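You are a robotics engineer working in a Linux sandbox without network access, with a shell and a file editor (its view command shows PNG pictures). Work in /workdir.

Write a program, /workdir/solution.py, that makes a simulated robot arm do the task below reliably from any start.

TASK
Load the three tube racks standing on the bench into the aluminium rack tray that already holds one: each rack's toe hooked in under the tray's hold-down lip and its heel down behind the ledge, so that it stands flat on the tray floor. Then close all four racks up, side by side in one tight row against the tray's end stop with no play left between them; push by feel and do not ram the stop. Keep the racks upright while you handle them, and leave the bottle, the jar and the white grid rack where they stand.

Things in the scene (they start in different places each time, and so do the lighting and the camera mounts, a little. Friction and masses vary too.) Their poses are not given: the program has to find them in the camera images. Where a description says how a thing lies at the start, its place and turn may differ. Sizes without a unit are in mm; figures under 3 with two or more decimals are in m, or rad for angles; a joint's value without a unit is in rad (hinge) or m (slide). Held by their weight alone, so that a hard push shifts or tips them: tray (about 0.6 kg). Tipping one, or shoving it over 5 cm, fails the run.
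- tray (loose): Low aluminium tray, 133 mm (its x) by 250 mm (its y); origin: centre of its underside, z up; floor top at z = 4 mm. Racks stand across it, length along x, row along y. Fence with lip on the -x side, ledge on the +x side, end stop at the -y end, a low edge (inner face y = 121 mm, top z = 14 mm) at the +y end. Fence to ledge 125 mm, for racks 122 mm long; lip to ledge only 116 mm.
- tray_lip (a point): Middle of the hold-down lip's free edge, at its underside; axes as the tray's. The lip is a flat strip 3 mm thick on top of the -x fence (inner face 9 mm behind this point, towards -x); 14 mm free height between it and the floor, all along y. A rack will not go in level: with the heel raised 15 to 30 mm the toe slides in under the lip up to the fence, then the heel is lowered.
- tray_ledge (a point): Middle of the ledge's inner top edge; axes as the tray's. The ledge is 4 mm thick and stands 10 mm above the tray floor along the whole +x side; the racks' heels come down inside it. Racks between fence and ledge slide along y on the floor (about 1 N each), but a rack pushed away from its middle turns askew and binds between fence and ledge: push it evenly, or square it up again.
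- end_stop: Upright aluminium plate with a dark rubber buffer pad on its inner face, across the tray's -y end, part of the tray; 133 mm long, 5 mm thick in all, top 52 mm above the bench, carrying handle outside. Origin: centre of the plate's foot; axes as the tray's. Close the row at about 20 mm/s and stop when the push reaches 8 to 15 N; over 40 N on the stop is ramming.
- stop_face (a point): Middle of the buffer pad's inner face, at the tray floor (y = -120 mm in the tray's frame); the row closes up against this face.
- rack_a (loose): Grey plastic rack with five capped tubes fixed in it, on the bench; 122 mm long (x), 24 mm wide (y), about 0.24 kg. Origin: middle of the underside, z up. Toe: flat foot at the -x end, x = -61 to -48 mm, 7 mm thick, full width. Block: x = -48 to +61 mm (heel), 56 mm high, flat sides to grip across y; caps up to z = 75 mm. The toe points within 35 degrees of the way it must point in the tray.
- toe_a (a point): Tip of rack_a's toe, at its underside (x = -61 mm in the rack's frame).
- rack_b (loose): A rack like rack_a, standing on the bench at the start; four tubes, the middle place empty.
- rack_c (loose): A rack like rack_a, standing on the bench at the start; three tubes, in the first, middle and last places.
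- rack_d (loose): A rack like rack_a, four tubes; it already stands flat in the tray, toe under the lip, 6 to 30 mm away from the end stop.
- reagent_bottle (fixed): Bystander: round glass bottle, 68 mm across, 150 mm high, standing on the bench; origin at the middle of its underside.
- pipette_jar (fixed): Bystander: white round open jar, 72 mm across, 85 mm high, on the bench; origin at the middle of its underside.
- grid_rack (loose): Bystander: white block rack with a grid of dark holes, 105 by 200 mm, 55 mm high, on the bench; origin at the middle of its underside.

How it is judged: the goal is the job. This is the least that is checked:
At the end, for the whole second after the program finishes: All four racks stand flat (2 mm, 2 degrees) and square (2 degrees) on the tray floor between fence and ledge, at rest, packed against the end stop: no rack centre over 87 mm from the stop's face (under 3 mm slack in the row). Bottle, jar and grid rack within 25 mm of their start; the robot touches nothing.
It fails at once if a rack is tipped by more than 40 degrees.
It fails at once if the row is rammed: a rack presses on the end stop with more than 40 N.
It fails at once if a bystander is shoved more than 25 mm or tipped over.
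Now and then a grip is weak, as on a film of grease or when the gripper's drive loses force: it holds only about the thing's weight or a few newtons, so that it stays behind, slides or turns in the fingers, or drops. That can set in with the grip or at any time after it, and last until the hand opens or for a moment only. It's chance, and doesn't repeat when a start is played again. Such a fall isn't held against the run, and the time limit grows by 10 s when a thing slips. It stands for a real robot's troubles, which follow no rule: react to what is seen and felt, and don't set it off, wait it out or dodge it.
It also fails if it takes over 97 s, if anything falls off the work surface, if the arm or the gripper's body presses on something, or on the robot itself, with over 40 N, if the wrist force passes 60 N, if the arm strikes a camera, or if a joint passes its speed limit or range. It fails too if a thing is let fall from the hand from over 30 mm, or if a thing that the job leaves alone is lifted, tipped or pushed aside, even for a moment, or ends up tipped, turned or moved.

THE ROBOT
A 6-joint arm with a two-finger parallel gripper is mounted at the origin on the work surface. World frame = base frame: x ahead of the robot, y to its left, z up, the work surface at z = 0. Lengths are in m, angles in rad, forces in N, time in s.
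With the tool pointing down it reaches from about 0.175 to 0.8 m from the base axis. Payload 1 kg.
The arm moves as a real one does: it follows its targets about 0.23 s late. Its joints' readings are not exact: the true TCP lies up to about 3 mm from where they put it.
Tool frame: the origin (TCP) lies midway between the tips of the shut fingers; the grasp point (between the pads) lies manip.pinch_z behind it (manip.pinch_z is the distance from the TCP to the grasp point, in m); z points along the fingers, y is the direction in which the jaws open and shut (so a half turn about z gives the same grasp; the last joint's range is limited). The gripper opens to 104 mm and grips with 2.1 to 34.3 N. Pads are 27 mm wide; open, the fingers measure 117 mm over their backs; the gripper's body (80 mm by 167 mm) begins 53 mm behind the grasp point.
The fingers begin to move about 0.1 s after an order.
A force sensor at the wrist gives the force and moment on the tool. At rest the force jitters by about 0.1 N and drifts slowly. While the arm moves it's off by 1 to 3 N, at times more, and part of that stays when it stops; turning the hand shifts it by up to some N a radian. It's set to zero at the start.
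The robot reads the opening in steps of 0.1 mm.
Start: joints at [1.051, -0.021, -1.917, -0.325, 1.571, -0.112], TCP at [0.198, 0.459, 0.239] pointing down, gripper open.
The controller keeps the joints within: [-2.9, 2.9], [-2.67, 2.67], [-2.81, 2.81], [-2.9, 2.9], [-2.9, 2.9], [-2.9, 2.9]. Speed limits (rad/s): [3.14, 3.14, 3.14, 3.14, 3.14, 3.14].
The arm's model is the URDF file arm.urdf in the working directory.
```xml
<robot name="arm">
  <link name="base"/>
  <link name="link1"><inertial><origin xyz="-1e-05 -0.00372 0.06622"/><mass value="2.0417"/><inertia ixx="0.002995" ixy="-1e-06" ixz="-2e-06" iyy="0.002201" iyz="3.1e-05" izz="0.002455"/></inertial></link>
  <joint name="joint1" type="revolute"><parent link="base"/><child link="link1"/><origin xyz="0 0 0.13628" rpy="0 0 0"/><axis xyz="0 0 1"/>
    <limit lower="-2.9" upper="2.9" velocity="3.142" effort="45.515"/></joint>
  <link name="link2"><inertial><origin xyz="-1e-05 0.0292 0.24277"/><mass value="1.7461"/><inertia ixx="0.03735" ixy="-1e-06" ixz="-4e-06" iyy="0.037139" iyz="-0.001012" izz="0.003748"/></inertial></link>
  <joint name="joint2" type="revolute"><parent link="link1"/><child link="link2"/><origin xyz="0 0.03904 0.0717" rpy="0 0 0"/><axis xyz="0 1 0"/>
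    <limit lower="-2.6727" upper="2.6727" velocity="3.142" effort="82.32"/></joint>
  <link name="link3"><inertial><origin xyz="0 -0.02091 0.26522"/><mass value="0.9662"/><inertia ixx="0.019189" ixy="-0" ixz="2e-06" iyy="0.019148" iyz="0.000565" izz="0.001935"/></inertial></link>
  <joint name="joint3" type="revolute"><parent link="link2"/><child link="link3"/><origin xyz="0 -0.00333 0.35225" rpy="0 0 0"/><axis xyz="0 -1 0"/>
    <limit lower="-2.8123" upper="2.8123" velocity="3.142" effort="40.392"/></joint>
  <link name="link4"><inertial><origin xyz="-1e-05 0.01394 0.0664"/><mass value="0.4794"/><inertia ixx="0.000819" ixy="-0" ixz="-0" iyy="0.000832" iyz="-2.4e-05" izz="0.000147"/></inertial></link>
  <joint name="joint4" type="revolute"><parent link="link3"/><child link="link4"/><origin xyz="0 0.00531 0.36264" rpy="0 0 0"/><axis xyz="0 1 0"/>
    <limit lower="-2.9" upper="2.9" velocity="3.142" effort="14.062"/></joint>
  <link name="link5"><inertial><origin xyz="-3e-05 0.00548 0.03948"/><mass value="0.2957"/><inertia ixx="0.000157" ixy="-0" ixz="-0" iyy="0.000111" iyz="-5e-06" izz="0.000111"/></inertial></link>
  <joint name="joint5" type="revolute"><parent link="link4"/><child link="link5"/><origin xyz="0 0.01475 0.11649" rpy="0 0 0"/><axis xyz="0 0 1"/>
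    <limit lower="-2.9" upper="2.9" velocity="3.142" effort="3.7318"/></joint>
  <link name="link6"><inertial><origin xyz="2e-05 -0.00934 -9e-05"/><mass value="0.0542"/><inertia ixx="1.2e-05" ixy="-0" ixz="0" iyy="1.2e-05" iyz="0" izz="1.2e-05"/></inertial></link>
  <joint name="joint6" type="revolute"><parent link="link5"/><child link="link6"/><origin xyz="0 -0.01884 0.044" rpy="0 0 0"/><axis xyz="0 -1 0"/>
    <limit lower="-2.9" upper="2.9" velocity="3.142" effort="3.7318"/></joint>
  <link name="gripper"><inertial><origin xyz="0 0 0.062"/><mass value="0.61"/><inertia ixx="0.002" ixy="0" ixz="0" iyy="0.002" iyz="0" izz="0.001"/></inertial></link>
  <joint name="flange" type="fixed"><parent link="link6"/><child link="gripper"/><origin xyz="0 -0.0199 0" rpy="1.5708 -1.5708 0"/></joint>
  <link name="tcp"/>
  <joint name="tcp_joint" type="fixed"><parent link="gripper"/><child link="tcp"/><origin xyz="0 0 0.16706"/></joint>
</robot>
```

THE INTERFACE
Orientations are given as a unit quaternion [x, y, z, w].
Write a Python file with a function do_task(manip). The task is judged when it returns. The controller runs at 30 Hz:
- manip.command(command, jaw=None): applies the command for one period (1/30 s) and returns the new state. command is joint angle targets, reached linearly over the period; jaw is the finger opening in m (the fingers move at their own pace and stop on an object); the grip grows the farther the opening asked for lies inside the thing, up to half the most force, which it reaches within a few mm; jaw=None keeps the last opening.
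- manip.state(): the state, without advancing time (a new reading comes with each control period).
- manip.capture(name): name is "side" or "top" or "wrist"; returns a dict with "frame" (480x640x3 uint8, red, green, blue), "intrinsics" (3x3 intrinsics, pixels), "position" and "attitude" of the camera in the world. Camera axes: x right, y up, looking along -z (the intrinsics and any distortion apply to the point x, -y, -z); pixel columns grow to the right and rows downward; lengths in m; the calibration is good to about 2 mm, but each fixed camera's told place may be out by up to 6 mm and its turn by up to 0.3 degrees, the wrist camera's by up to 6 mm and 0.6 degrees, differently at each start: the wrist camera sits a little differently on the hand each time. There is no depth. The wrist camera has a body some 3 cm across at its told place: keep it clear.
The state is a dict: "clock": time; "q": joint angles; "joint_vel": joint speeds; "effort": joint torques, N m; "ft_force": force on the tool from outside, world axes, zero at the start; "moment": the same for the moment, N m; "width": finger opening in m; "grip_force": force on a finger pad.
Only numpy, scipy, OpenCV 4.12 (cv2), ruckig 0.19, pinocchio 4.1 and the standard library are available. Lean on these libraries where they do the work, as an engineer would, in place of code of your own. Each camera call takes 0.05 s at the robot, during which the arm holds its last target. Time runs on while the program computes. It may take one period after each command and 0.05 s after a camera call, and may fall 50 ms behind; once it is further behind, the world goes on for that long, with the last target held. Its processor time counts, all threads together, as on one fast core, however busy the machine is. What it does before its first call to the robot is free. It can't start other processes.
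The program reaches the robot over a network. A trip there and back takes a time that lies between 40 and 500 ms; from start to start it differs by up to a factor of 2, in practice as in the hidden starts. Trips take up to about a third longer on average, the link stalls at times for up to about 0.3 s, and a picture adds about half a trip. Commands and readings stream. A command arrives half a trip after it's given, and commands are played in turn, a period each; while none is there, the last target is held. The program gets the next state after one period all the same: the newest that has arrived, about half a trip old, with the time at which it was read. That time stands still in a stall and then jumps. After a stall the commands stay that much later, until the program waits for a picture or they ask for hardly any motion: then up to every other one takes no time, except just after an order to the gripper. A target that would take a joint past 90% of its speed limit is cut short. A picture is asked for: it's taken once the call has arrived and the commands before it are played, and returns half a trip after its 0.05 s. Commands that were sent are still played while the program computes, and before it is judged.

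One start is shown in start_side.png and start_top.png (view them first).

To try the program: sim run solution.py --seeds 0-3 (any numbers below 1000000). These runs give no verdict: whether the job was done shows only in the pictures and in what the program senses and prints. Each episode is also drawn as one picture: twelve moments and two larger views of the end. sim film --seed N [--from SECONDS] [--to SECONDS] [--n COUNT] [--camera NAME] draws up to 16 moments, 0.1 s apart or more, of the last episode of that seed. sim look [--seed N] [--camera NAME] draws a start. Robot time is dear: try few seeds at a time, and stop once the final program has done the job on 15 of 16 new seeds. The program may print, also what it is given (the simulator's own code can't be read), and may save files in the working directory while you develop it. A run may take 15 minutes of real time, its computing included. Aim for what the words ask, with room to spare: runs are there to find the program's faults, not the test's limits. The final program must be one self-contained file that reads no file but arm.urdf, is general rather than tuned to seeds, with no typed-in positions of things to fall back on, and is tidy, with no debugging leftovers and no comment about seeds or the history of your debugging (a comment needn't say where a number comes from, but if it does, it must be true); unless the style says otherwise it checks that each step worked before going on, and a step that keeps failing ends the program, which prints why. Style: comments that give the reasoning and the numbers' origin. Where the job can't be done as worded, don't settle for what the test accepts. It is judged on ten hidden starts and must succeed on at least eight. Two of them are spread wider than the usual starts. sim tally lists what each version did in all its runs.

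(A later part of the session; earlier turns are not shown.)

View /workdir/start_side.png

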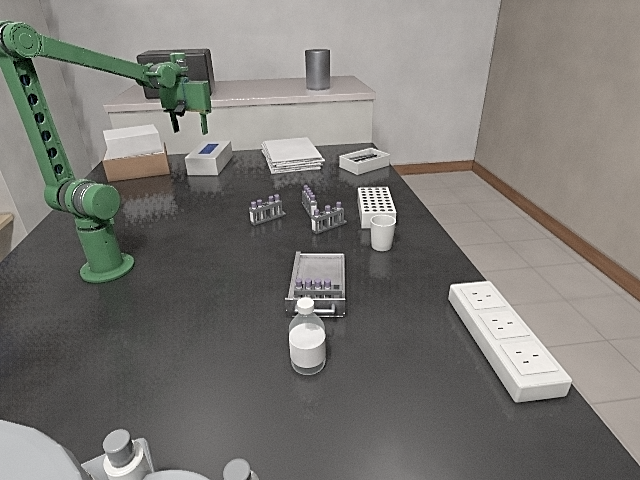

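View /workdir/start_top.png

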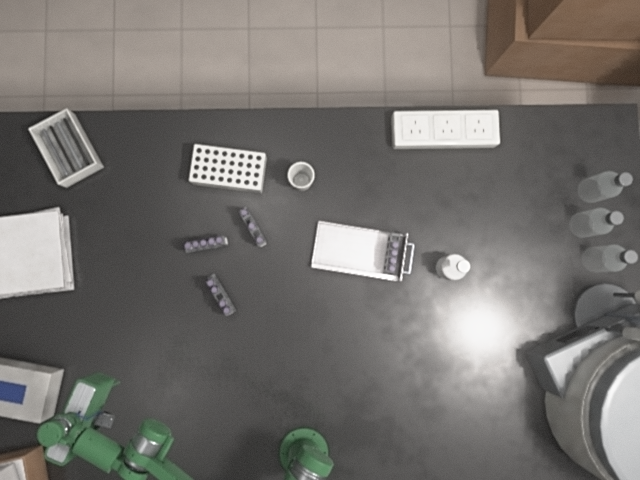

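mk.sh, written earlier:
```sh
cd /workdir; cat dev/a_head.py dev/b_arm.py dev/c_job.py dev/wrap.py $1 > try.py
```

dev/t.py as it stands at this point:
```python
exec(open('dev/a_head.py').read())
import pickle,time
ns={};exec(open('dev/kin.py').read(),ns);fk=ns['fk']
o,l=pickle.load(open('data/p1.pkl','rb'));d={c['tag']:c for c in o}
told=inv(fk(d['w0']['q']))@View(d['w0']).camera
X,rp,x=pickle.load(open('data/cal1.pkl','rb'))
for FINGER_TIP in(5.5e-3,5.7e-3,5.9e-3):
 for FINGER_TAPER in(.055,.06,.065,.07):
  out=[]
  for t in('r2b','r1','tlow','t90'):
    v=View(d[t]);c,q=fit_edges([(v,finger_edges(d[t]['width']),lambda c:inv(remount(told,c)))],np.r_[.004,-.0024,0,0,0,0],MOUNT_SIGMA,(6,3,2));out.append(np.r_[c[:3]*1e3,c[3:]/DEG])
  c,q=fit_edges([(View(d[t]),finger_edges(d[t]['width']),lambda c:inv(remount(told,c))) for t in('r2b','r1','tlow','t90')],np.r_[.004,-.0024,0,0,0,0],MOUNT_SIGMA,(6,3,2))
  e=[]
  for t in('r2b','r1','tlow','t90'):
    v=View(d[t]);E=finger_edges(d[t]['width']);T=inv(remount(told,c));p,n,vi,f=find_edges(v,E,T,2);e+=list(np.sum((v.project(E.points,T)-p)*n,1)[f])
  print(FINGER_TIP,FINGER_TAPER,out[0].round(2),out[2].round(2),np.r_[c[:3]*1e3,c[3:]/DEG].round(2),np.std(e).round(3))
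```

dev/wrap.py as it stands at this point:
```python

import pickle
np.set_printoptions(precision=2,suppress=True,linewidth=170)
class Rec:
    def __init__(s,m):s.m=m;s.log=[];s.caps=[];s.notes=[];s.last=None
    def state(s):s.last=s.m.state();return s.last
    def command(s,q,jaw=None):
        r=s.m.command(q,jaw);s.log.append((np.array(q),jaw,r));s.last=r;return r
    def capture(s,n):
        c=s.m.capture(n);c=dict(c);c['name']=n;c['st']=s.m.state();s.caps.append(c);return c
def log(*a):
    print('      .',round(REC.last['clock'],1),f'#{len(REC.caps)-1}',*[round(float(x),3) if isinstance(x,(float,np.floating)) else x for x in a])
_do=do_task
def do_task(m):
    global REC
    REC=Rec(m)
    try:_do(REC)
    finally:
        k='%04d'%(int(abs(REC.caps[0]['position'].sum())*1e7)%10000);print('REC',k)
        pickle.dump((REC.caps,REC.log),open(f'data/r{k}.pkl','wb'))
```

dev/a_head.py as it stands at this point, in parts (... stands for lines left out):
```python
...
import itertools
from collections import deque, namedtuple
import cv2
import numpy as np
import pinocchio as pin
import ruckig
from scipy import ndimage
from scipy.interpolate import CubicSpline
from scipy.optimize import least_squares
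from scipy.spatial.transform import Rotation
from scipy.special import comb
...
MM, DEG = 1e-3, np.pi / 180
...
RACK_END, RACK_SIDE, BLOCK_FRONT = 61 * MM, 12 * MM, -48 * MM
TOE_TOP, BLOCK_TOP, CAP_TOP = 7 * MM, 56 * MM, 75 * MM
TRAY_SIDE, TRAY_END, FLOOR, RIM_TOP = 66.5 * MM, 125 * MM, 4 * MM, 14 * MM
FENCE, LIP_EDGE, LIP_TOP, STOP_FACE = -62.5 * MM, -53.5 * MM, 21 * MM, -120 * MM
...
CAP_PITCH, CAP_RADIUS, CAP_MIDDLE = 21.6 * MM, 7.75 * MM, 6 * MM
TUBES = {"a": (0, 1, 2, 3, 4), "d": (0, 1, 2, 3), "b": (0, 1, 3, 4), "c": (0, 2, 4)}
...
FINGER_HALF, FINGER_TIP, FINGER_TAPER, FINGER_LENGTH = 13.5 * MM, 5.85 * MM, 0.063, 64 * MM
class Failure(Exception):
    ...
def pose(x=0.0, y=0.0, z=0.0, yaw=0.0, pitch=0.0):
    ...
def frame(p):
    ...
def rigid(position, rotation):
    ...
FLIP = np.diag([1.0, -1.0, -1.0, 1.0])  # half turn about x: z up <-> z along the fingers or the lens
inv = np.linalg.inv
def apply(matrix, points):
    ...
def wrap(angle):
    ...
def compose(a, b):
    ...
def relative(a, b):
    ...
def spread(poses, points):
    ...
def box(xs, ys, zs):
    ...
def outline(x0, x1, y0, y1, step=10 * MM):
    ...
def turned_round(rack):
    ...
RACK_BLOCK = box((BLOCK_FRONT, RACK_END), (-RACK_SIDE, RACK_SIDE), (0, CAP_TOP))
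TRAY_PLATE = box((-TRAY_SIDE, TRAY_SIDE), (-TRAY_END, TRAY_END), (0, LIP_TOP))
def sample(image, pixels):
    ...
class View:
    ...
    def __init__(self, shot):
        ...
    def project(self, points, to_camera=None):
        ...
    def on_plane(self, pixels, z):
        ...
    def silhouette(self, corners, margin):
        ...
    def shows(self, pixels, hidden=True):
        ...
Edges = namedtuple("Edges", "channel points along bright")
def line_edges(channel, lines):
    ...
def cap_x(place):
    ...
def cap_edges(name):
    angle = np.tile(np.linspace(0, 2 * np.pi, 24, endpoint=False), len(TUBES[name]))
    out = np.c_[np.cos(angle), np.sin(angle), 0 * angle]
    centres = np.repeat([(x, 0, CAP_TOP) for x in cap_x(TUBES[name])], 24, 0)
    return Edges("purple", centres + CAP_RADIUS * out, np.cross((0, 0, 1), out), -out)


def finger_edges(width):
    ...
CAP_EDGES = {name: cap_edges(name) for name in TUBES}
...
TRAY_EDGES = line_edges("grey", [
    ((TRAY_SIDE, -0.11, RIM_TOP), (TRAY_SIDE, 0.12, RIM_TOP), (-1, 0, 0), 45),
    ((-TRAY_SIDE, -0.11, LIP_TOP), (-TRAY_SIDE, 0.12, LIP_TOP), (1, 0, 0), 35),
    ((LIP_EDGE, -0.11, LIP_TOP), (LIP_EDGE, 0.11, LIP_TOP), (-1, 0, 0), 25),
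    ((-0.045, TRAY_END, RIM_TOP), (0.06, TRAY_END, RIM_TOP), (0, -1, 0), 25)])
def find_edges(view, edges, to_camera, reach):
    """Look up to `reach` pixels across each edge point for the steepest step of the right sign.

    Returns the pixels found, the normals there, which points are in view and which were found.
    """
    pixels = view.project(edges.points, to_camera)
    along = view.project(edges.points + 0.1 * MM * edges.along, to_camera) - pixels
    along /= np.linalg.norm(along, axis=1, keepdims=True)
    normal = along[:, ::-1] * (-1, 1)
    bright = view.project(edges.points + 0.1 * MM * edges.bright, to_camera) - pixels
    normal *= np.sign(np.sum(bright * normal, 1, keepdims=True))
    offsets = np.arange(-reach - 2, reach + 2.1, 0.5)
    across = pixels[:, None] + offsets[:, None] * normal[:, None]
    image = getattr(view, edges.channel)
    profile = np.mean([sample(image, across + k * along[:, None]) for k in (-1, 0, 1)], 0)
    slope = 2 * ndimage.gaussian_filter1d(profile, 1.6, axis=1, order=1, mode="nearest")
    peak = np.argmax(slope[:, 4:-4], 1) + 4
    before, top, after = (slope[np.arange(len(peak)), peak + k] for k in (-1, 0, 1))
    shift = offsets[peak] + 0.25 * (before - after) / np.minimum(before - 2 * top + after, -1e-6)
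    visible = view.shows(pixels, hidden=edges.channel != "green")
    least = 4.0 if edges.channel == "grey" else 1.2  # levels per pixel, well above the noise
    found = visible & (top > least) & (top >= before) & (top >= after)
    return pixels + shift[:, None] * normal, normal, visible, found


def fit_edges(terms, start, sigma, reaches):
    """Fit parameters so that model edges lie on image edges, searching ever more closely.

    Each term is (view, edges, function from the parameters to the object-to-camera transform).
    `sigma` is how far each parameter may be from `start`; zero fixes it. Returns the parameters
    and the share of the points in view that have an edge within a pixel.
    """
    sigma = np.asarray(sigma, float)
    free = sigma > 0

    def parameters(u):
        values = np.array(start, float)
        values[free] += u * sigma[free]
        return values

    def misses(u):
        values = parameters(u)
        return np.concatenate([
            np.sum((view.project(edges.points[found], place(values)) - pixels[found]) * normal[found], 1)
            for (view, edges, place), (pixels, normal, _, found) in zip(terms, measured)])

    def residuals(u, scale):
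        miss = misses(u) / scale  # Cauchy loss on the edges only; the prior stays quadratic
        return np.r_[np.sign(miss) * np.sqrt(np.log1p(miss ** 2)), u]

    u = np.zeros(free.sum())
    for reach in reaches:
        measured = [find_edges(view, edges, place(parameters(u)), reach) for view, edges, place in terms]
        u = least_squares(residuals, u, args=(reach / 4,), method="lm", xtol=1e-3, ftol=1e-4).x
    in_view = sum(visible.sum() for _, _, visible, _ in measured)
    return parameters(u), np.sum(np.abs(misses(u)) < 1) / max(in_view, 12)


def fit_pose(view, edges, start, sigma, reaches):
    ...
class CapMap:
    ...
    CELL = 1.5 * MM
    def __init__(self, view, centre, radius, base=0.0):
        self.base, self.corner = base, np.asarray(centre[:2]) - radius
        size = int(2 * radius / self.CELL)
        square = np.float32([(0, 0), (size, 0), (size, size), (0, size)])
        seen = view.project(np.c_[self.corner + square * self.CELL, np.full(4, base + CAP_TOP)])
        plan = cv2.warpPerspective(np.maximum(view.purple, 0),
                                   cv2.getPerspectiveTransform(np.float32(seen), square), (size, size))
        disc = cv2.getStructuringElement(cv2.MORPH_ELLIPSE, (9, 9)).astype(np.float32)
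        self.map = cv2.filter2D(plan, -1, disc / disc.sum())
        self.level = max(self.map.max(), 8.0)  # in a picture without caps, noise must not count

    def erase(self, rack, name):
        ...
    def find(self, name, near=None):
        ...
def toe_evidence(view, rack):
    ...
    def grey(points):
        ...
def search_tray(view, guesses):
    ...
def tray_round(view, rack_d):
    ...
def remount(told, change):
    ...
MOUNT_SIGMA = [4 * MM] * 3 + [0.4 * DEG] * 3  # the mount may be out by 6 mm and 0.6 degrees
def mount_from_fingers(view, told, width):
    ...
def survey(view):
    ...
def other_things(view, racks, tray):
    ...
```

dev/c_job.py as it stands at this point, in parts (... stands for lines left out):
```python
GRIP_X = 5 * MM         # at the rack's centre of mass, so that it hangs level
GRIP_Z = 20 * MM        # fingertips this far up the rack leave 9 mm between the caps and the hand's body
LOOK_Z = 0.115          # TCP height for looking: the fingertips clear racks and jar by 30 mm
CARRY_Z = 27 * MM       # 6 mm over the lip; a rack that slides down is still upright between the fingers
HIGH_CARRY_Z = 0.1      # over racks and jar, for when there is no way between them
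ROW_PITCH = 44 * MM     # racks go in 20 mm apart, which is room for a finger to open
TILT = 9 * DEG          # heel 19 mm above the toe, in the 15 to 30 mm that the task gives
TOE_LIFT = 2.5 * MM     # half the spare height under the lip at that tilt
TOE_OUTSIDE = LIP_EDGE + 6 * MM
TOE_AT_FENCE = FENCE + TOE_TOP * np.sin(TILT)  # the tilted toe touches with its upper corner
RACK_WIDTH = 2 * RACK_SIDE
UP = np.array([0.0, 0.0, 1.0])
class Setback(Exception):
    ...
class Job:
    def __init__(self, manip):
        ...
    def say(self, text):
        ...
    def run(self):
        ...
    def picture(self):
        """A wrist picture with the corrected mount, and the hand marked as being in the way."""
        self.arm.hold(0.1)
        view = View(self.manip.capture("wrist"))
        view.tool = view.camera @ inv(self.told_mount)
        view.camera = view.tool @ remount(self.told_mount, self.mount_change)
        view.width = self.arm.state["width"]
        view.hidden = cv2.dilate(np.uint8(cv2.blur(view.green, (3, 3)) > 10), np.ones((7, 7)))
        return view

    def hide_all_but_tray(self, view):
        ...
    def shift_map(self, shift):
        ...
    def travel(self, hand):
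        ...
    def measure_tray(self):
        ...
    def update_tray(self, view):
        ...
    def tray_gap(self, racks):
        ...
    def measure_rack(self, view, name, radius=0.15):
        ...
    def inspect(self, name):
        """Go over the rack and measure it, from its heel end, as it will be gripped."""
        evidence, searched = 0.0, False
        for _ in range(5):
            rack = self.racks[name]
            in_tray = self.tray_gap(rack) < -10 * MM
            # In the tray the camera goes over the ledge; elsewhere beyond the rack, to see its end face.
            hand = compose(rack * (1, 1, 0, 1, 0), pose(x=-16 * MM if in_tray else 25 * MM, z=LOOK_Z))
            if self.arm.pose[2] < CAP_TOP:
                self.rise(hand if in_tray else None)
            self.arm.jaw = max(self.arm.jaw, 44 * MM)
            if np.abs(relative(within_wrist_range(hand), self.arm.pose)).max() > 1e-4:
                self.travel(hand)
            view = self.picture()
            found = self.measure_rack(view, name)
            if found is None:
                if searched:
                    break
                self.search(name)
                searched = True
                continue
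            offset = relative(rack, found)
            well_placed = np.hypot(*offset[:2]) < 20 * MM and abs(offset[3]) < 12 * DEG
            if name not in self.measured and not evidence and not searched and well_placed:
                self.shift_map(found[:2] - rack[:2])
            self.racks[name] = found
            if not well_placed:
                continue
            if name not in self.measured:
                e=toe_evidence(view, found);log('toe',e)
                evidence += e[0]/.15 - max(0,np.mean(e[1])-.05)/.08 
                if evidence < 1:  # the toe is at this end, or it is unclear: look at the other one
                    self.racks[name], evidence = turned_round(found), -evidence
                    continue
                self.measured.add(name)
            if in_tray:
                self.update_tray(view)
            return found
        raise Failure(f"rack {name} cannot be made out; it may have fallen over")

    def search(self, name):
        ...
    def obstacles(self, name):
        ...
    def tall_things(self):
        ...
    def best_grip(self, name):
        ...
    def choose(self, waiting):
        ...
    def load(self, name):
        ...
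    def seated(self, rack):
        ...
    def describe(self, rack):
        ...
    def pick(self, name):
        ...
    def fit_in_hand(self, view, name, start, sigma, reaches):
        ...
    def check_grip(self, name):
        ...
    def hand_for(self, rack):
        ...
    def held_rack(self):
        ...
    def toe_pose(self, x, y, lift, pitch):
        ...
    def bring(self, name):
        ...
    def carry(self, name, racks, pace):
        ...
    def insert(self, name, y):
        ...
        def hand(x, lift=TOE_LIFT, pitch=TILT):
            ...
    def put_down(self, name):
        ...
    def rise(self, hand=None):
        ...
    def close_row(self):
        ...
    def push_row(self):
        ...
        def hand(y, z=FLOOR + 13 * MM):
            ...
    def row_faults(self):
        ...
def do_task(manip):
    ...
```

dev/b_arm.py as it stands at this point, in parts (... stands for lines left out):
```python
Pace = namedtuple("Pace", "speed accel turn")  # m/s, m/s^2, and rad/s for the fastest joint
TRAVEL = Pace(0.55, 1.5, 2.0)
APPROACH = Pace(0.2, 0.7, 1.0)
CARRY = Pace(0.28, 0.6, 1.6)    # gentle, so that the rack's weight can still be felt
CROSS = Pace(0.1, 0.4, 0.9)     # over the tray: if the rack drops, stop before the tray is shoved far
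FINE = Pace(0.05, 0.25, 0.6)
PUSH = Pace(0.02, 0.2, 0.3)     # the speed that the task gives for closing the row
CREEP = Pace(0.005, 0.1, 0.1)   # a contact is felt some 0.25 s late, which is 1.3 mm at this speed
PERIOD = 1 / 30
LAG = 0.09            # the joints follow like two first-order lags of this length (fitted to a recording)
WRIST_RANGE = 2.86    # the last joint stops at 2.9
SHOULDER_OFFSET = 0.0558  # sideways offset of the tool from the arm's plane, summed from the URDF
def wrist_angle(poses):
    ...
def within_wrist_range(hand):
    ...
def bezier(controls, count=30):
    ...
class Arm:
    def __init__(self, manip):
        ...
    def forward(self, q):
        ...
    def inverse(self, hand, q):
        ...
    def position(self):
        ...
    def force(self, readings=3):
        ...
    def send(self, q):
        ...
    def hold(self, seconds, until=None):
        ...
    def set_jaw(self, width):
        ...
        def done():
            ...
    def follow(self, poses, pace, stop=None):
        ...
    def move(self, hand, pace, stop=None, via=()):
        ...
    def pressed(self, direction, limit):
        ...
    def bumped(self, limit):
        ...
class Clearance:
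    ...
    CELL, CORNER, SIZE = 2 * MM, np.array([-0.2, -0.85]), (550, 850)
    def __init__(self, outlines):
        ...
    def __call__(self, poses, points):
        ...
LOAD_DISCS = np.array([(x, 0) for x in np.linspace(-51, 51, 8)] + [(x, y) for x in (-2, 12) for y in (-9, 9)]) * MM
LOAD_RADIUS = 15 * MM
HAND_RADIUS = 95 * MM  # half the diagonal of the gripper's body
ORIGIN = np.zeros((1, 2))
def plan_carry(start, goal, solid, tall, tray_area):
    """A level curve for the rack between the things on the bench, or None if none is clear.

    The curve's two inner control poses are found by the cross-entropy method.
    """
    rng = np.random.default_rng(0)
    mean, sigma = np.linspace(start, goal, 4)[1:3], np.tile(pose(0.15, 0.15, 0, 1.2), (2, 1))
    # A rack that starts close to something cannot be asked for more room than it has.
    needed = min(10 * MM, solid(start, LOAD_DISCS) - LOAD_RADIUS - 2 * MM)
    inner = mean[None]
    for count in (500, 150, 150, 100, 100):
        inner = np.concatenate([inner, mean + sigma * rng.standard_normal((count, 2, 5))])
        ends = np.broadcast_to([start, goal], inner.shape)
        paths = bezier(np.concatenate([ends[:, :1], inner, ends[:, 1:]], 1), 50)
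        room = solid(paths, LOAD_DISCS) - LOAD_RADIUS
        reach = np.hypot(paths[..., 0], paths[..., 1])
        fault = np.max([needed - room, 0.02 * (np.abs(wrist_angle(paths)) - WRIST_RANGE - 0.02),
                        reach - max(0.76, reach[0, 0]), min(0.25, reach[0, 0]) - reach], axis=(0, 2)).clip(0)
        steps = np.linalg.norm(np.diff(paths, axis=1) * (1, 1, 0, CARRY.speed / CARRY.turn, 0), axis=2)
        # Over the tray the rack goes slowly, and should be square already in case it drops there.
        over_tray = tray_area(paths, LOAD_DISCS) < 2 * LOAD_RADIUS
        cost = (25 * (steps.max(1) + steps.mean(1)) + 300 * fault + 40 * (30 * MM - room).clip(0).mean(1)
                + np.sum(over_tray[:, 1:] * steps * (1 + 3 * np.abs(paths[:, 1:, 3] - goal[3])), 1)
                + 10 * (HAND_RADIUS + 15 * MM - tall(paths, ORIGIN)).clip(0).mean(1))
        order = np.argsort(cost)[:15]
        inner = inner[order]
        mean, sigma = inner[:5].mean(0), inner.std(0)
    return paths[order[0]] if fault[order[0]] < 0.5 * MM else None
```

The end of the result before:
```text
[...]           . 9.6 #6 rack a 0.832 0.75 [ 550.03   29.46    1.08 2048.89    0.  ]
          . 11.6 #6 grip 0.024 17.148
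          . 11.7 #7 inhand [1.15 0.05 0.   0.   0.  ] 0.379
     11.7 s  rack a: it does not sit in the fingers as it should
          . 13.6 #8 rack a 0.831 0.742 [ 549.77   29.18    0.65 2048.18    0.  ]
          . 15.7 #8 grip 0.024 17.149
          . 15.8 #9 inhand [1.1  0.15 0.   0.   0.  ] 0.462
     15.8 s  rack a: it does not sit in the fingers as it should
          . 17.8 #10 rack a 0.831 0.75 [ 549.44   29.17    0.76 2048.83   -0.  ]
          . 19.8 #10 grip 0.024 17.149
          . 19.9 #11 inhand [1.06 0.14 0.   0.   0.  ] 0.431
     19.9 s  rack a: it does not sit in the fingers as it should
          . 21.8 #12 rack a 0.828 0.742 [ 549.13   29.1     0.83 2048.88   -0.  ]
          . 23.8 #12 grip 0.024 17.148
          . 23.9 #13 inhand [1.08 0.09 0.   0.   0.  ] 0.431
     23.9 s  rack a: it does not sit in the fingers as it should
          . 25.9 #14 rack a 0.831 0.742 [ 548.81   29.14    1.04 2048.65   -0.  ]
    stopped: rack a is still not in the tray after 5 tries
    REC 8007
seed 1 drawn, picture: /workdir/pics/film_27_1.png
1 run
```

```bash
cd /workdir; cat > dev/show.py <<'E'
import sys,pickle,cv2,numpy as np
caps,log=pickle.load(open(f'data/r{sys.argv[1]}.pkl','rb'))
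ims=[]
for i in map(int,sys.argv[2:]):
    im=caps[i]['frame'][...,::-1].copy();cv2.putText(im,f"{i} t={caps[i]['st']['clock']:.1f}",(5,20),0,.7,(0,255,255),2);ims.append(im)
n=3 if len(ims)>4 else 2
while len(ims)%n:ims.append(ims[0]*0)
cv2.imwrite('m1.png',np.vstack([np.hstack(ims[i:i+n]) for i in range(0,len(ims),n)]))
E
python3 dev/show.py 8007 2 3 4 5
```

View /workdir/m1.png

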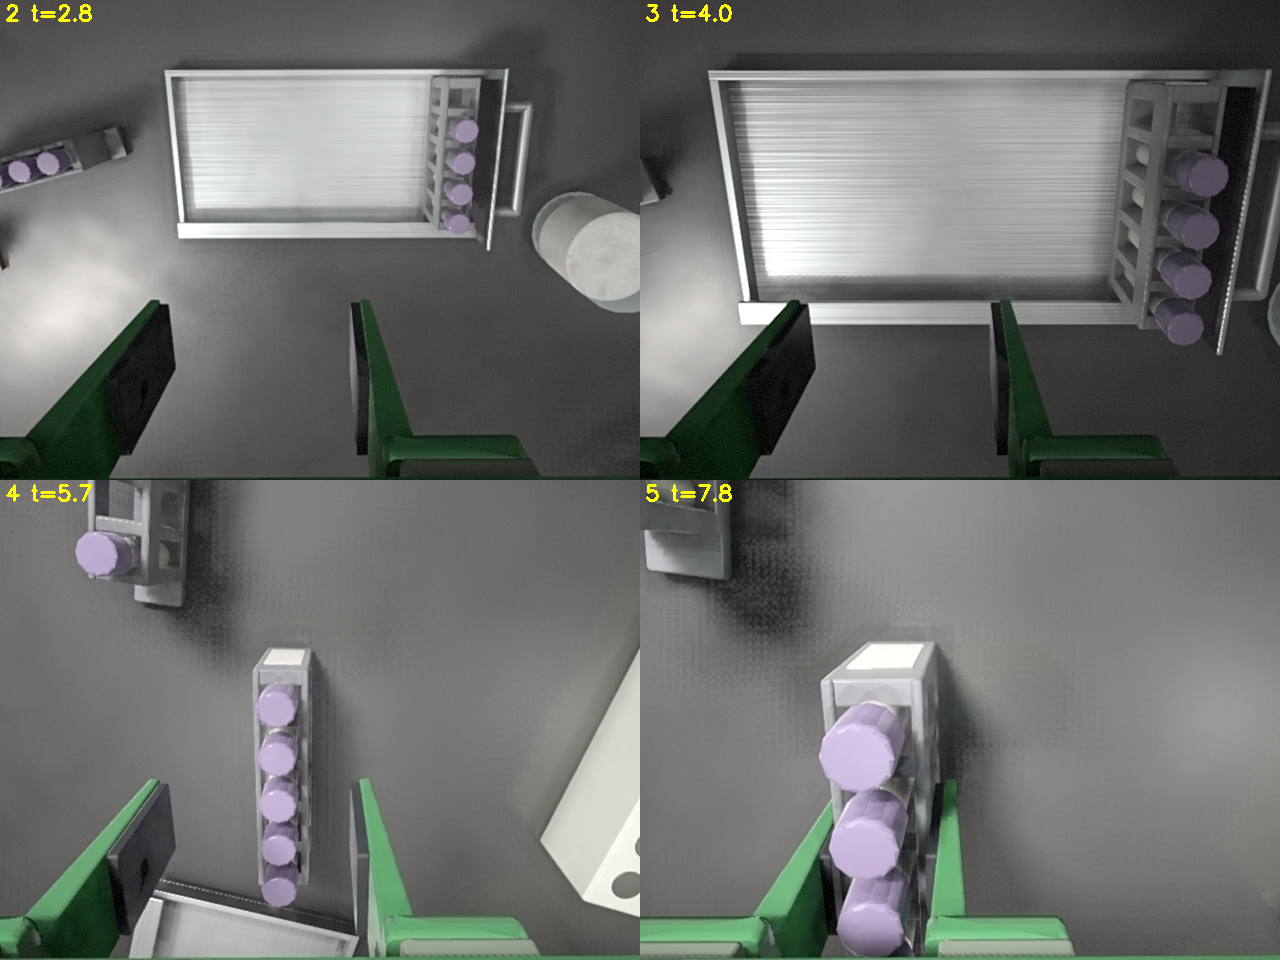

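```bash
cd /workdir; cat > dev/off.py <<'E'
exec(open('dev/a_head.py').read());exec(open('dev/b_arm.py').read());exec(open('dev/c_job.py').read())
import pickle,time,sys
np.set_printoptions(precision=2,suppress=True,linewidth=200)
ns={};exec(open('dev/kin.py').read(),ns);fk=ns['fk']
np.set_printoptions(precision=2,suppress=True,linewidth=200)
def load(k):return pickle.load(open(f'data/r{k}.pkl','rb'))
def wv(caps,i,ch):
    told=inv(fk(caps[1]['st']['q']))@View(caps[1]).camera
    v=View(caps[i]);v.tool=v.camera@inv(told);v.camera=v.tool@remount(told,ch);v.hidden=cv2.dilate(np.uint8(cv2.blur(v.green, (3, 3)) > 10), np.ones((7, 7)));return v
E
cat > dev/t.py <<'E'
exec(open('dev/off.py').read())
caps,L=load(8007);ch=np.array([3.98,-1.74,-0.44,3.27,-0.55,3.86])*1e-3
for i in(4,5):
  v=wv(caps,i,ch);print((v.tool[:3,3]-fk(caps[i]['st']['q'])[:3,3])*1e3)
  p,q=fit_pose(v,CAP_EDGES['a'],np.array([550.31,29.47,0.88,2048.82,0])/1e3,[.003,.003,.003,.03,0],(8,4,2));print(p*1e3,q)
  T=inv(v.camera)@frame(p);E=CAP_EDGES['a'];px,n,vi,f=find_edges(v,E,T,4)
  r=np.sum((v.project(E.points,T)-px)*n,1);r[~f]=np.nan;print(r.reshape(5,24).round(1))
E
python3 dev/t.py
```

```text
[-0.05  0.09 -0.26]
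[ 550.32   29.45    0.85 2048.8     0.  ] 0.7916666666666666
[[ nan  nan  nan  3.6  1.  -0.2 -0.2  0.3  0.6  0.6  0.5  0.6  0.7  0.7  0.6  0.4  0.2 -0.1 -0.4  0.1  0.9 -0.1  nan  nan]
 [ nan  nan  nan  2.7  0.5 -0.2 -0.4 -0.5 -0.  -0.  -0.1 -0.7 -0.6 -0.4 -0.1 -0.5 -0.2 -0.5 -0.3 -0.1  0.5  0.4  nan  nan]
 [ nan  nan  nan  1.4  0.6  0.  -0.1 -0.2  0.3  0.4  0.1 -0.3  0.2 -0.3  0.3  0.2  0.3 -0.3  0.3  0.7  0.3  0.5 -0.2  nan]
 [ nan  nan  4.   0.8 -0.2 -0.5 -0.2 -0.4 -0.   0.1 -0.  -0.9  nan -0.1  0.1 -0.1  0.  -0.5 -0.3 -0.3  0.1 -0.2  0.2  nan]
 [ nan  nan  1.3  0.4 -0.1 -0.3 -0.3 -0.1  0.5  0.1  0.5  0.3 -0.1  0.   0.4  0.1  0.3 -0.   0.2 -0.4 -0.1 -0.6 -0.2  0.1]]
[ 0.    0.01 -0.  ]
[ 550.08   29.19    0.01 2043.59    0.  ] 0.5846153846153846
[[ nan  nan  nan  nan  nan  nan  nan  nan  nan  nan  nan  nan  nan  nan  nan  nan  nan  nan  nan  nan  nan  nan  nan  nan]
 [ nan  nan  nan  nan  nan  nan  nan  nan  nan  nan  nan  nan  nan  nan  nan  nan  nan  nan  nan  nan  nan  nan  nan  nan]
 [ nan  nan  nan  2.  -0.5 -1.5 -1.2 -0.1 -0.   0.5  nan  nan  nan  nan  nan  0.2  0.  -0.6 -0.9  nan  0.4 -0.7  nan  nan]
 [ nan  nan  4.2  nan  nan  nan -0.8 -0.8  0.3  0.2  0.9 -0.8  nan  nan  0.2 -0.8  0.1 -1.4 -1.  -0.6  0.4  0.1  nan  nan]
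 [ nan  nan  2.  -0.3  0.1 -0.8 -0.1 -0.3  0.7 -0.1  1.1  0.1  nan  nan -0.2 -1.2  0.  -0.7  0.2 -0.6  0.6  0.2  nan  nan]]
```

```bash
cd /workdir; python3 - <<'E'
s=open('dev/a_head.py').read()
s=s.replace('''    visible = view.shows(pixels, hidden=edges.channel != "green")
''','''    visible = view.shows(pixels, hidden=edges.channel != "green")
    if edges.channel == "purple":  # on the camera's side a cap's top borders its own purple flank
        towards = (inv(to_camera)[:3, 3] - edges.points)[:, :2]
        visible &= np.sum(towards * edges.bright[:, :2], 1) > -0.2 * np.linalg.norm(towards, axis=1)
''')
s=s.replace("24, endpoint","36, endpoint").replace("cap_x(TUBES[name])], 24, 0)","cap_x(TUBES[name])], 36, 0)")
s=s.replace("np.sum(np.abs(misses(u)) < 1) / max(in_view, 12)","np.sum(np.abs(misses(u)) < 1.5) / max(in_view, 12)").replace("have an edge within a pixel","have an edge within 1.5 pixels")
open('dev/a_head.py','w').write(s)
E
cat > dev/t.py <<'E'
exec(open('dev/off.py').read())
caps,L=load(8007);ch=np.array([3.98,-1.74,-0.44,3.27,-0.55,3.86])*1e-3
o,l=pickle.load(open('data/p1.pkl','rb'));d={c['tag']:c for c in o}
for c in o:c['st']={'q':c['q']}
o2=[None,d['w0']]+[d[t] for t in('r1','r1b','r2','r2b')]
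for CAP_RADIUS in(7.6e-3,7.7e-3,7.8e-3):
 for cs,i,n,p0 in [(caps,i,'a',[550.31,29.47,0.88,2048.82,0]) for i in(4,5,6,7)]+[(o2,2,'a',[550.31,29.47,0.88,2048.82,0]),(o2,3,'a',[550.31,29.47,0.88,2048.82,0]),(o2,4,'b',[504,341,0,1561,0]),(o2,5,'b',[504,341,0,1561,0])]:
  v=wv(cs,i,ch);E=cap_edges(n)
  p,q=fit_pose(v,E,np.array(p0)/1e3,[.003,.003,.003,.03,0],(8,4,2))
  T=inv(v.camera)@frame(p);px,nn,vi,f=find_edges(v,E,T,2);r=np.sum((v.project(E.points,T)-px)*nn,1)[f]
  p2,_=fit_pose(v,E,p,[.003,.003,.003,.03,.05],(4,2));print(CAP_RADIUS,i,p*1e3,round(q,2),r.mean().round(2),r.std().round(2),p2[2]*1e3,p2[4]/DEG)
E
python3 dev/t.py
```

```text
0.0076 4 [ 550.33   29.44    1.28 2048.4     0.  ] 0.98 0.01 0.35 0.8539525593536459 -0.2543245117313294
0.0076 5 [ 550.13   29.35    0.44 2046.54    0.  ] 0.9 -0.03 0.58 0.12438502908511151 -0.6919611679930001
0.0076 6 [ 550.04   29.53    1.55 2047.78    0.  ] 0.94 -0.01 0.36 1.0681810645681924 -0.27361777914519864
0.0076 7 [ 549.87   29.2     0.42 2045.58    0.  ] 0.83 -0.06 0.59 0.3077012249572237 -0.25497200348418014
0.0076 2 [ 550.48   29.36    1.25 2048.24    0.  ] 0.96 -0.02 0.37 0.6137218797063587 -0.44702482639609253
0.0076 3 [ 551.36   29.15   -0.37 2051.07    0.  ] 1.0 0.06 0.27 0.12186116120315685 -0.3134696931019199
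0.0076 4 [ 504.21  341.27    0.42 1555.63    0.  ] 1.0 0.1 0.32 1.1254282851612154 -0.9998642019439539
0.0076 5 [ 503.69  341.26    0.54 1555.94    0.  ] 1.0 0.02 0.28 0.5993299694931067 0.03914889231545167
0.0077 4 [ 550.33   29.41    1.   2048.07    0.  ] 0.98 -0.05 0.34 -0.2805306817924016 -0.8054236502082829
0.0077 5 [ 550.12   29.2     0.13 2044.72    0.  ] 0.88 -0.21 0.59 -0.4009849297806074 -1.2913226146869823
0.0077 6 [ 550.03   29.54    1.33 2047.98    0.  ] 0.94 -0.07 0.36 -0.0903176089117766 -0.8354057437060344
0.0077 7 [ 549.87   29.05    0.03 2045.5     0.  ] 0.85 -0.16 0.61 -0.1774395197741363 -0.7312085382217068
0.0077 2 [ 550.48   29.36    0.99 2047.99    0.  ] 0.96 -0.1 0.36 -0.38492671263665657 -1.011945619148585
0.0077 3 [ 551.35   29.1    -0.52 2050.7     0.  ] 1.0 -0.01 0.25 -0.6434084261668089 0.09586002333208835
0.0077 4 [ 504.2   341.29    0.14 1556.01    0.  ] 1.0 0.03 0.29 0.5762194212834437 -0.6537320554710342
0.0077 5 [ 503.7   341.3     0.34 1555.91    0.  ] 1.0 -0.05 0.27 -0.45600098381791815 -0.6192297156106081
0.0078 4 [ 550.34   29.38    0.69 2047.98    0.  ] 0.98 -0.09 0.38 -1.4536482217250741 -1.3883305549369613
0.0078 5 [ 550.13   28.99   -0.34 2044.74    0.  ] 0.86 -0.31 0.68 -0.959267767156965 -1.8308522214998306
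0.0078 6 [ 550.02   29.54    1.08 2048.07    0.  ] 0.94 -0.14 0.4 -1.3082757395509992 -1.4275053965291433
0.0078 7 [ 549.88   28.94   -0.28 2045.97    0.  ] 0.8 -0.31 0.71 -0.8315758731491327 -1.5415327365981606
0.0078 2 [ 550.49   29.34    0.67 2047.49    0.  ] 0.97 -0.16 0.41 -1.3953703956430887 -1.595587724892628
0.0078 3 [ 551.35   29.06   -0.7  2050.25    0.  ] 1.0 -0.09 0.28 -1.540548622049882 0.5934020245185836
0.0078 4 [ 504.19  341.3    -0.14 1556.39    0.  ] 1.0 -0.05 0.29 0.07922878040519103 -0.3723351348157449
0.0078 5 [ 503.71  341.34    0.15 1555.69    0.  ] 1.0 -0.12 0.32 -1.4540930820765794 -1.272330067818544
```

```bash
cd /workdir; sed -i 's/7.75 \* MM/7.6 * MM/' dev/a_head.py; sed -i "s/e=toe_evidence(view, found);log('toe',e)/e=toe_evidence(view, found);log('toe',e[0],np.array(e[1]))/" dev/c_job.py; sh dev/mk.sh; sim run try.py --seeds 1
```

```text
seed 1: ran (34.43 s, 0.5 s of it while the program computed)
  peaks (forces smoothed over 0.04 s; joint_speed as a share of its limit): {'wrist_N': 3.27, 'joint_speed': 0.61}
  printed:
          . 3.8 #3 mount [ 3.71 -2.36  0.18 -1.43  1.1   2.76] [ 4.09 -1.67 -0.55  3.22 -0.83  5.3 ] 0.969
      3.8 s  tray at [ 0.61 -0.19  0.  ], turned 12.6 deg
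          . 5.5 #4 rack a 0.881 0.962 [ 550.3    29.43    1.5  2046.17   -0.  ]
          . 5.5 #4 toe 0.251 [0.02 0.06 0.01]
          . 7.6 #4 grip 0.024 17.141
          . 7.7 #5 inhand [ 1.14 -0.11  0.    0.    0.  ] 0.759
      7.7 s  no low way for rack a; taking it over the top
          . 8.7 #6 check [ 0.18 -0.08  0.16  0.    0.  ] 0.823 17.141 [ 0.24  0.75 -2.61]
          . 10.0 #7 check [ 0.24 -0.14  0.29  0.    0.  ] 0.81 17.141 [ 0.22  0.52 -2.55]
          . 12.0 #8 check [-1.07  0.33 -1.89  0.    0.  ] 0.318 17.141 [-0.29 -0.25 -2.49]
     12.0 s  rack a: it has slipped in the fingers
          . 15.8 #9 rack a 0.882 0.925 [ 627.5  -236.97    8.97  224.28   74.16]
          . 15.8 #9 tray [ 0.35 -0.   -0.58 -0.11  0.  ] 1.0
          . 18.4 #9 grip 0.024 17.132
          . 18.5 #10 inhand [-0.62  0.76  0.    0.    0.  ] 0.271
     18.5 s  rack a: it does not sit in the fingers as it should
          . 20.1 #11 rack a 0.889 0.944 [ 628.02 -236.79    9.35  223.52   80.54]
          . 20.1 #11 tray [ 0.02  0.    0.02 -0.19  0.  ] 1.0
          . 22.6 #11 grip 0.024 17.125
          . 22.7 #12 inhand [-0.09  0.71  0.    0.    0.  ] 0.362
     22.7 s  rack a: it does not sit in the fingers as it should
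          . 24.3 #13 rack a 0.904 0.953 [ 627.96 -236.81    9.2   222.5    79.71]
          . 24.3 #13 tray [-0.02 -0.   -0.06  0.31  0.  ] 1.0
          . 26.9 #13 grip 0.024 17.125
          . 27.0 #14 inhand [-0.19  0.79  0.    0.    0.  ] 0.362
     27.0 s  rack a: it does not sit in the fingers as it should
          . 28.5 #15 rack a 0.9 0.963 [ 626.76 -236.9     8.29  225.55   68.19]
          . 28.5 #15 tray [ 0.01 -0.    0.05  0.    0.  ] 1.0
          . 31.1 #15 grip 0.024 17.128
          . 31.2 #16 inhand [-0.49  1.12  0.    0.    0.  ] 0.328
     31.2 s  rack a: it does not sit in the fingers as it should
          . 32.8 #17 rack a 0.896 0.935 [ 627.2  -236.71    8.63  222.24   72.87]
          . 32.8 #17 tray [-0.02  0.   -0.04  0.16  0.  ] 1.0
    stopped: rack a is still not in the tray after 5 tries
    REC 8007
seed 1 drawn, picture: /workdir/pics/film_28_1.png
1 run
```

```bash
cd /workdir; python3 dev/show.py 8007 5 7 8 9 10 11
```

View /workdir/m1.png

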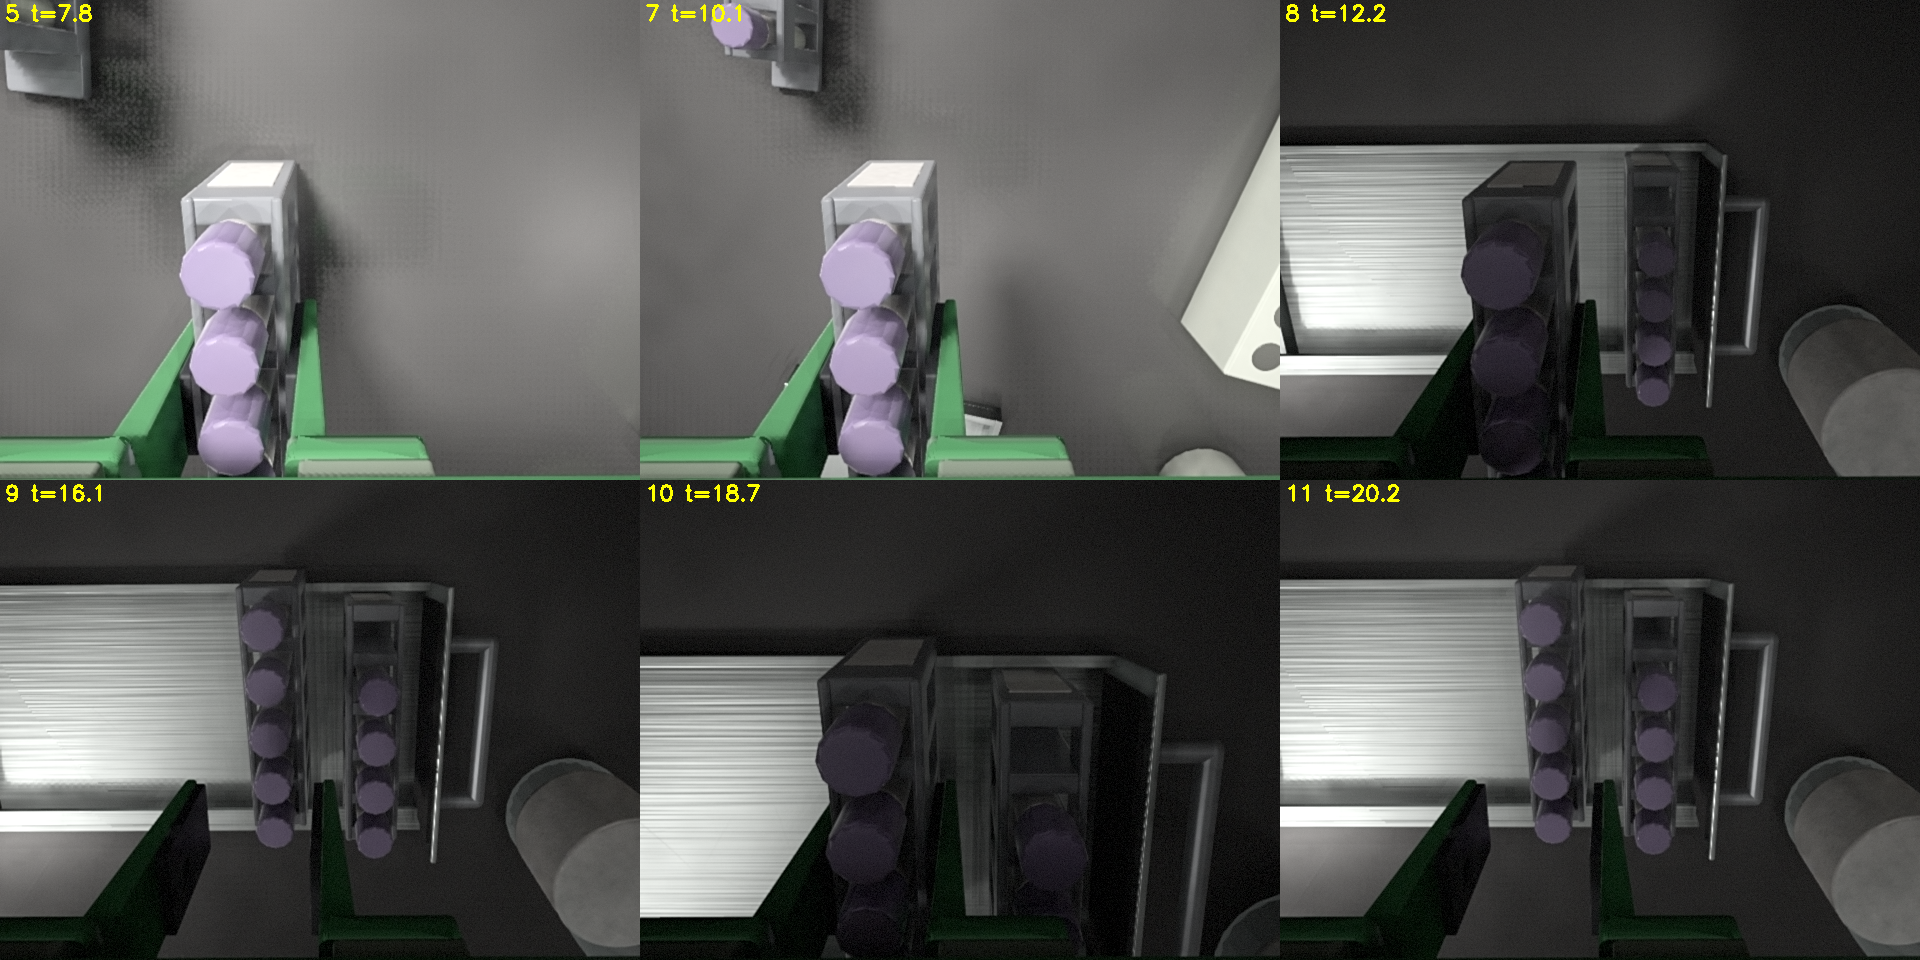

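```bash
cd /workdir; cat > dev/t.py <<'E'
exec(open('dev/off.py').read())
caps,L=load(8007);ims=[]
for i in(5,8,10):
  v=View(caps[i]);p=v.purple[140:480,140:340];g=v.grey[140:480,140:340]
  print(np.percentile(p,[50,99]),(p-cv2.GaussianBlur(p,(0,0),2))[100:130,60:90].std(),(g-cv2.GaussianBlur(g,(0,0),2))[110:140,60:90].std())
  pb=cv2.GaussianBlur(p,(0,0),1);gb=cv2.GaussianBlur(g,(0,0),1)
  ims.append(np.vstack([np.clip(pb/np.percentile(pb,99)*220+20,0,255),np.clip(np.log(gb+5)*90-200,0,255),np.clip(pb/(gb+8)*900+20,0,255)]))
cv2.imwrite('m1.png',cv2.resize(np.hstack([np.hstack(np.vsplit(i,3)) for i in ims]).astype(np.uint8),None,fx=1.1,fy=1.1))
E
python3 dev/t.py
```

View /workdir/m1.png

```text
[ 0.  28.5] 0.7369268 1.2547251
[-1.  8.] 0.34352967 2.3104808
[-0.5  8. ] 0.35760656 2.6413038
```

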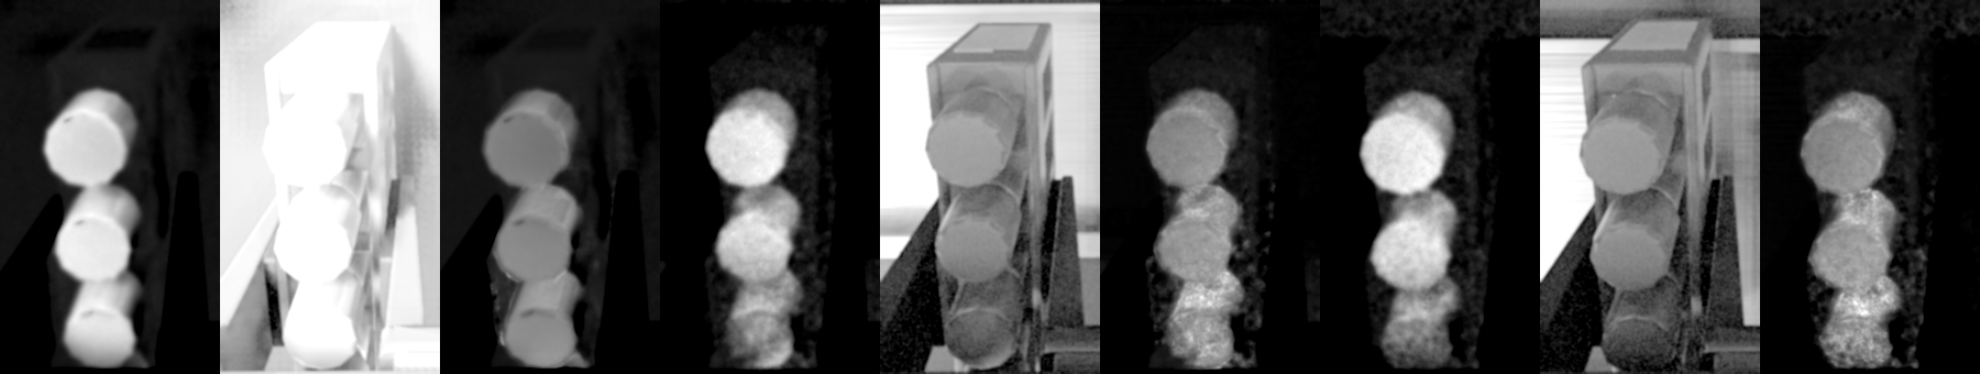

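```bash
cd /workdir; python3 - <<'E'
s=open('dev/a_head.py').read()
s=s.replace('''    slope = 2 * ndimage.gaussian_filter1d(profile, 1.6, axis=1, order=1, mode="nearest")''','''    # Colour is blurred by the camera and has little noise: 0.35 levels, where grey has 2.5.
    blur, least = (1.6, 3.0) if edges.channel == "grey" else (2.4, 0.4)
    slope = 2 * ndimage.gaussian_filter1d(profile, blur, axis=1, order=1, mode="nearest")''')
s=s.replace('''    least = 4.0 if edges.channel == "grey" else 1.2  # levels per pixel, well above the noise
''','')
s=s.replace("np.arange(-reach - 2, reach + 2.1, 0.5)","np.arange(-reach - 3, reach + 3.1, 0.5)").replace("np.argmax(slope[:, 4:-4], 1) + 4","np.argmax(slope[:, 6:-6], 1) + 6")
s=s.replace('''        plan = cv2.warpPerspective(np.maximum(view.purple, 0),
                                   cv2.getPerspectiveTransform(np.float32(seen), square), (size, size))''','''        # Caps in the hand's shadow are made up to the strength of those in the light.
        purple = np.maximum(view.purple - 1, 0) * 120 / np.clip(cv2.blur(view.grey, (5, 5)) + 20, 50, 120)
        plan = cv2.warpPerspective(purple, cv2.getPerspectiveTransform(np.float32(seen), square), (size, size))''')
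open('dev/a_head.py','w').write(s)
s=open('dev/b_arm.py').read()
s=s.replace('''    # A rack that starts close to something cannot be asked for more room than it has.
    needed = min(10 * MM, solid(start, LOAD_DISCS) - LOAD_RADIUS - 2 * MM)
''','''    # Ask for 10 mm of room, except near the ends of the curve, which have what they have.
    first, last = solid(np.array([start, goal]), LOAD_DISCS) - LOAD_RADIUS - 2 * MM
    gained = np.linspace(0, 50 * MM, 50)
    needed = np.minimum(first + gained, last + gained[::-1]).clip(max=10 * MM)
''')
open('dev/b_arm.py','w').write(s)
s=open('dev/c_job.py').read()
s=s.replace("cv2.blur(view.green, (3, 3)) > 10)","cv2.blur(view.green - 0.04 * view.grey, (3, 3)) > 4)")
open('dev/c_job.py','w').write(s)
s=open('dev/off.py').read()
s=s.replace("cv2.blur(v.green, (3, 3)) > 10)","cv2.blur(v.green - 0.04 * v.grey, (3, 3)) > 4)")
open('dev/off.py','w').write(s)
E
cat > dev/t.py <<'E'
exec(open('dev/off.py').read())
caps,L=load(8007);ch=np.array([4.09,-1.67,-0.55,3.22,-0.83,5.3])*1e-3
for i in(5,6,7,8,10,12,14,16):
  v=wv(caps,i,ch);T=inv(v.camera)@v.tool@FLIP
  out=[]
  for n in 'abc':
    p,q=fit_edges([(v,CAP_EDGES[n],lambda p:T@frame(p))],pose(-.004,0,-.02),(.003,.001,.003,0,0),(8,4,2));out+=[p[:3]*1e3,q.round(2)]
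  print(i,*out)
for i in(9,11):
  v=wv(caps,i,ch);p,s=CapMap(v,[.627,-.237],.15,.004).find('a',pose(.627,-.237,0,.22));print(p*1e3,s,fit_pose(v,CAP_EDGES['a'],p,[.003,.003,.003,.03,.05],(8,4,2))[0]*1e3)
E
python3 dev/t.py
```

```text
5 [ -4.58   0.32 -21.26] 0.89 [ -4.7    0.38 -21.5 ] 0.98 [ -4.52   0.28 -21.12] 0.88
6 [ -4.41   0.25 -21.14] 0.86 [ -4.54   0.32 -21.4 ] 0.93 [ -4.34   0.19 -20.96] 0.89
7 [ -4.37   0.19 -21.02] 0.86 [ -4.58   0.31 -21.46] 0.98 [ -4.3    0.14 -20.83] 0.89
8 [ -4.8    0.19 -21.57] 0.58 [ -4.86   0.24 -21.7 ] 0.79 [ -4.36  -0.07 -20.7 ] 0.62
10 [ -5.33   0.65 -19.53] 0.8 [ -5.14   0.53 -19.21] 0.88 [ -4.65   0.21 -18.23] 0.83
12 [ -5.03   0.53 -19.7 ] 0.76 [ -5.18   0.64 -20.02] 0.79 [ -4.93   0.48 -19.46] 0.68
14 [ -5.4    0.79 -20.21] 0.81 [ -5.12   0.64 -19.73] 0.86 [ -5.37   0.83 -20.19] 0.82
16 [ -5.12   0.74 -19.05] 0.74 [ -4.95   0.64 -18.75] 0.8 [ -5.     0.64 -18.85] 0.78
[ 621.07 -238.52    4.    220.      0.  ] 0.8985169 [ 627.45 -236.97    8.8   224.33   74.05]
[ 621.16 -237.83    4.    237.45   -0.  ] 0.90450215 [ 627.93 -236.8     9.26  223.73   79.48]
```

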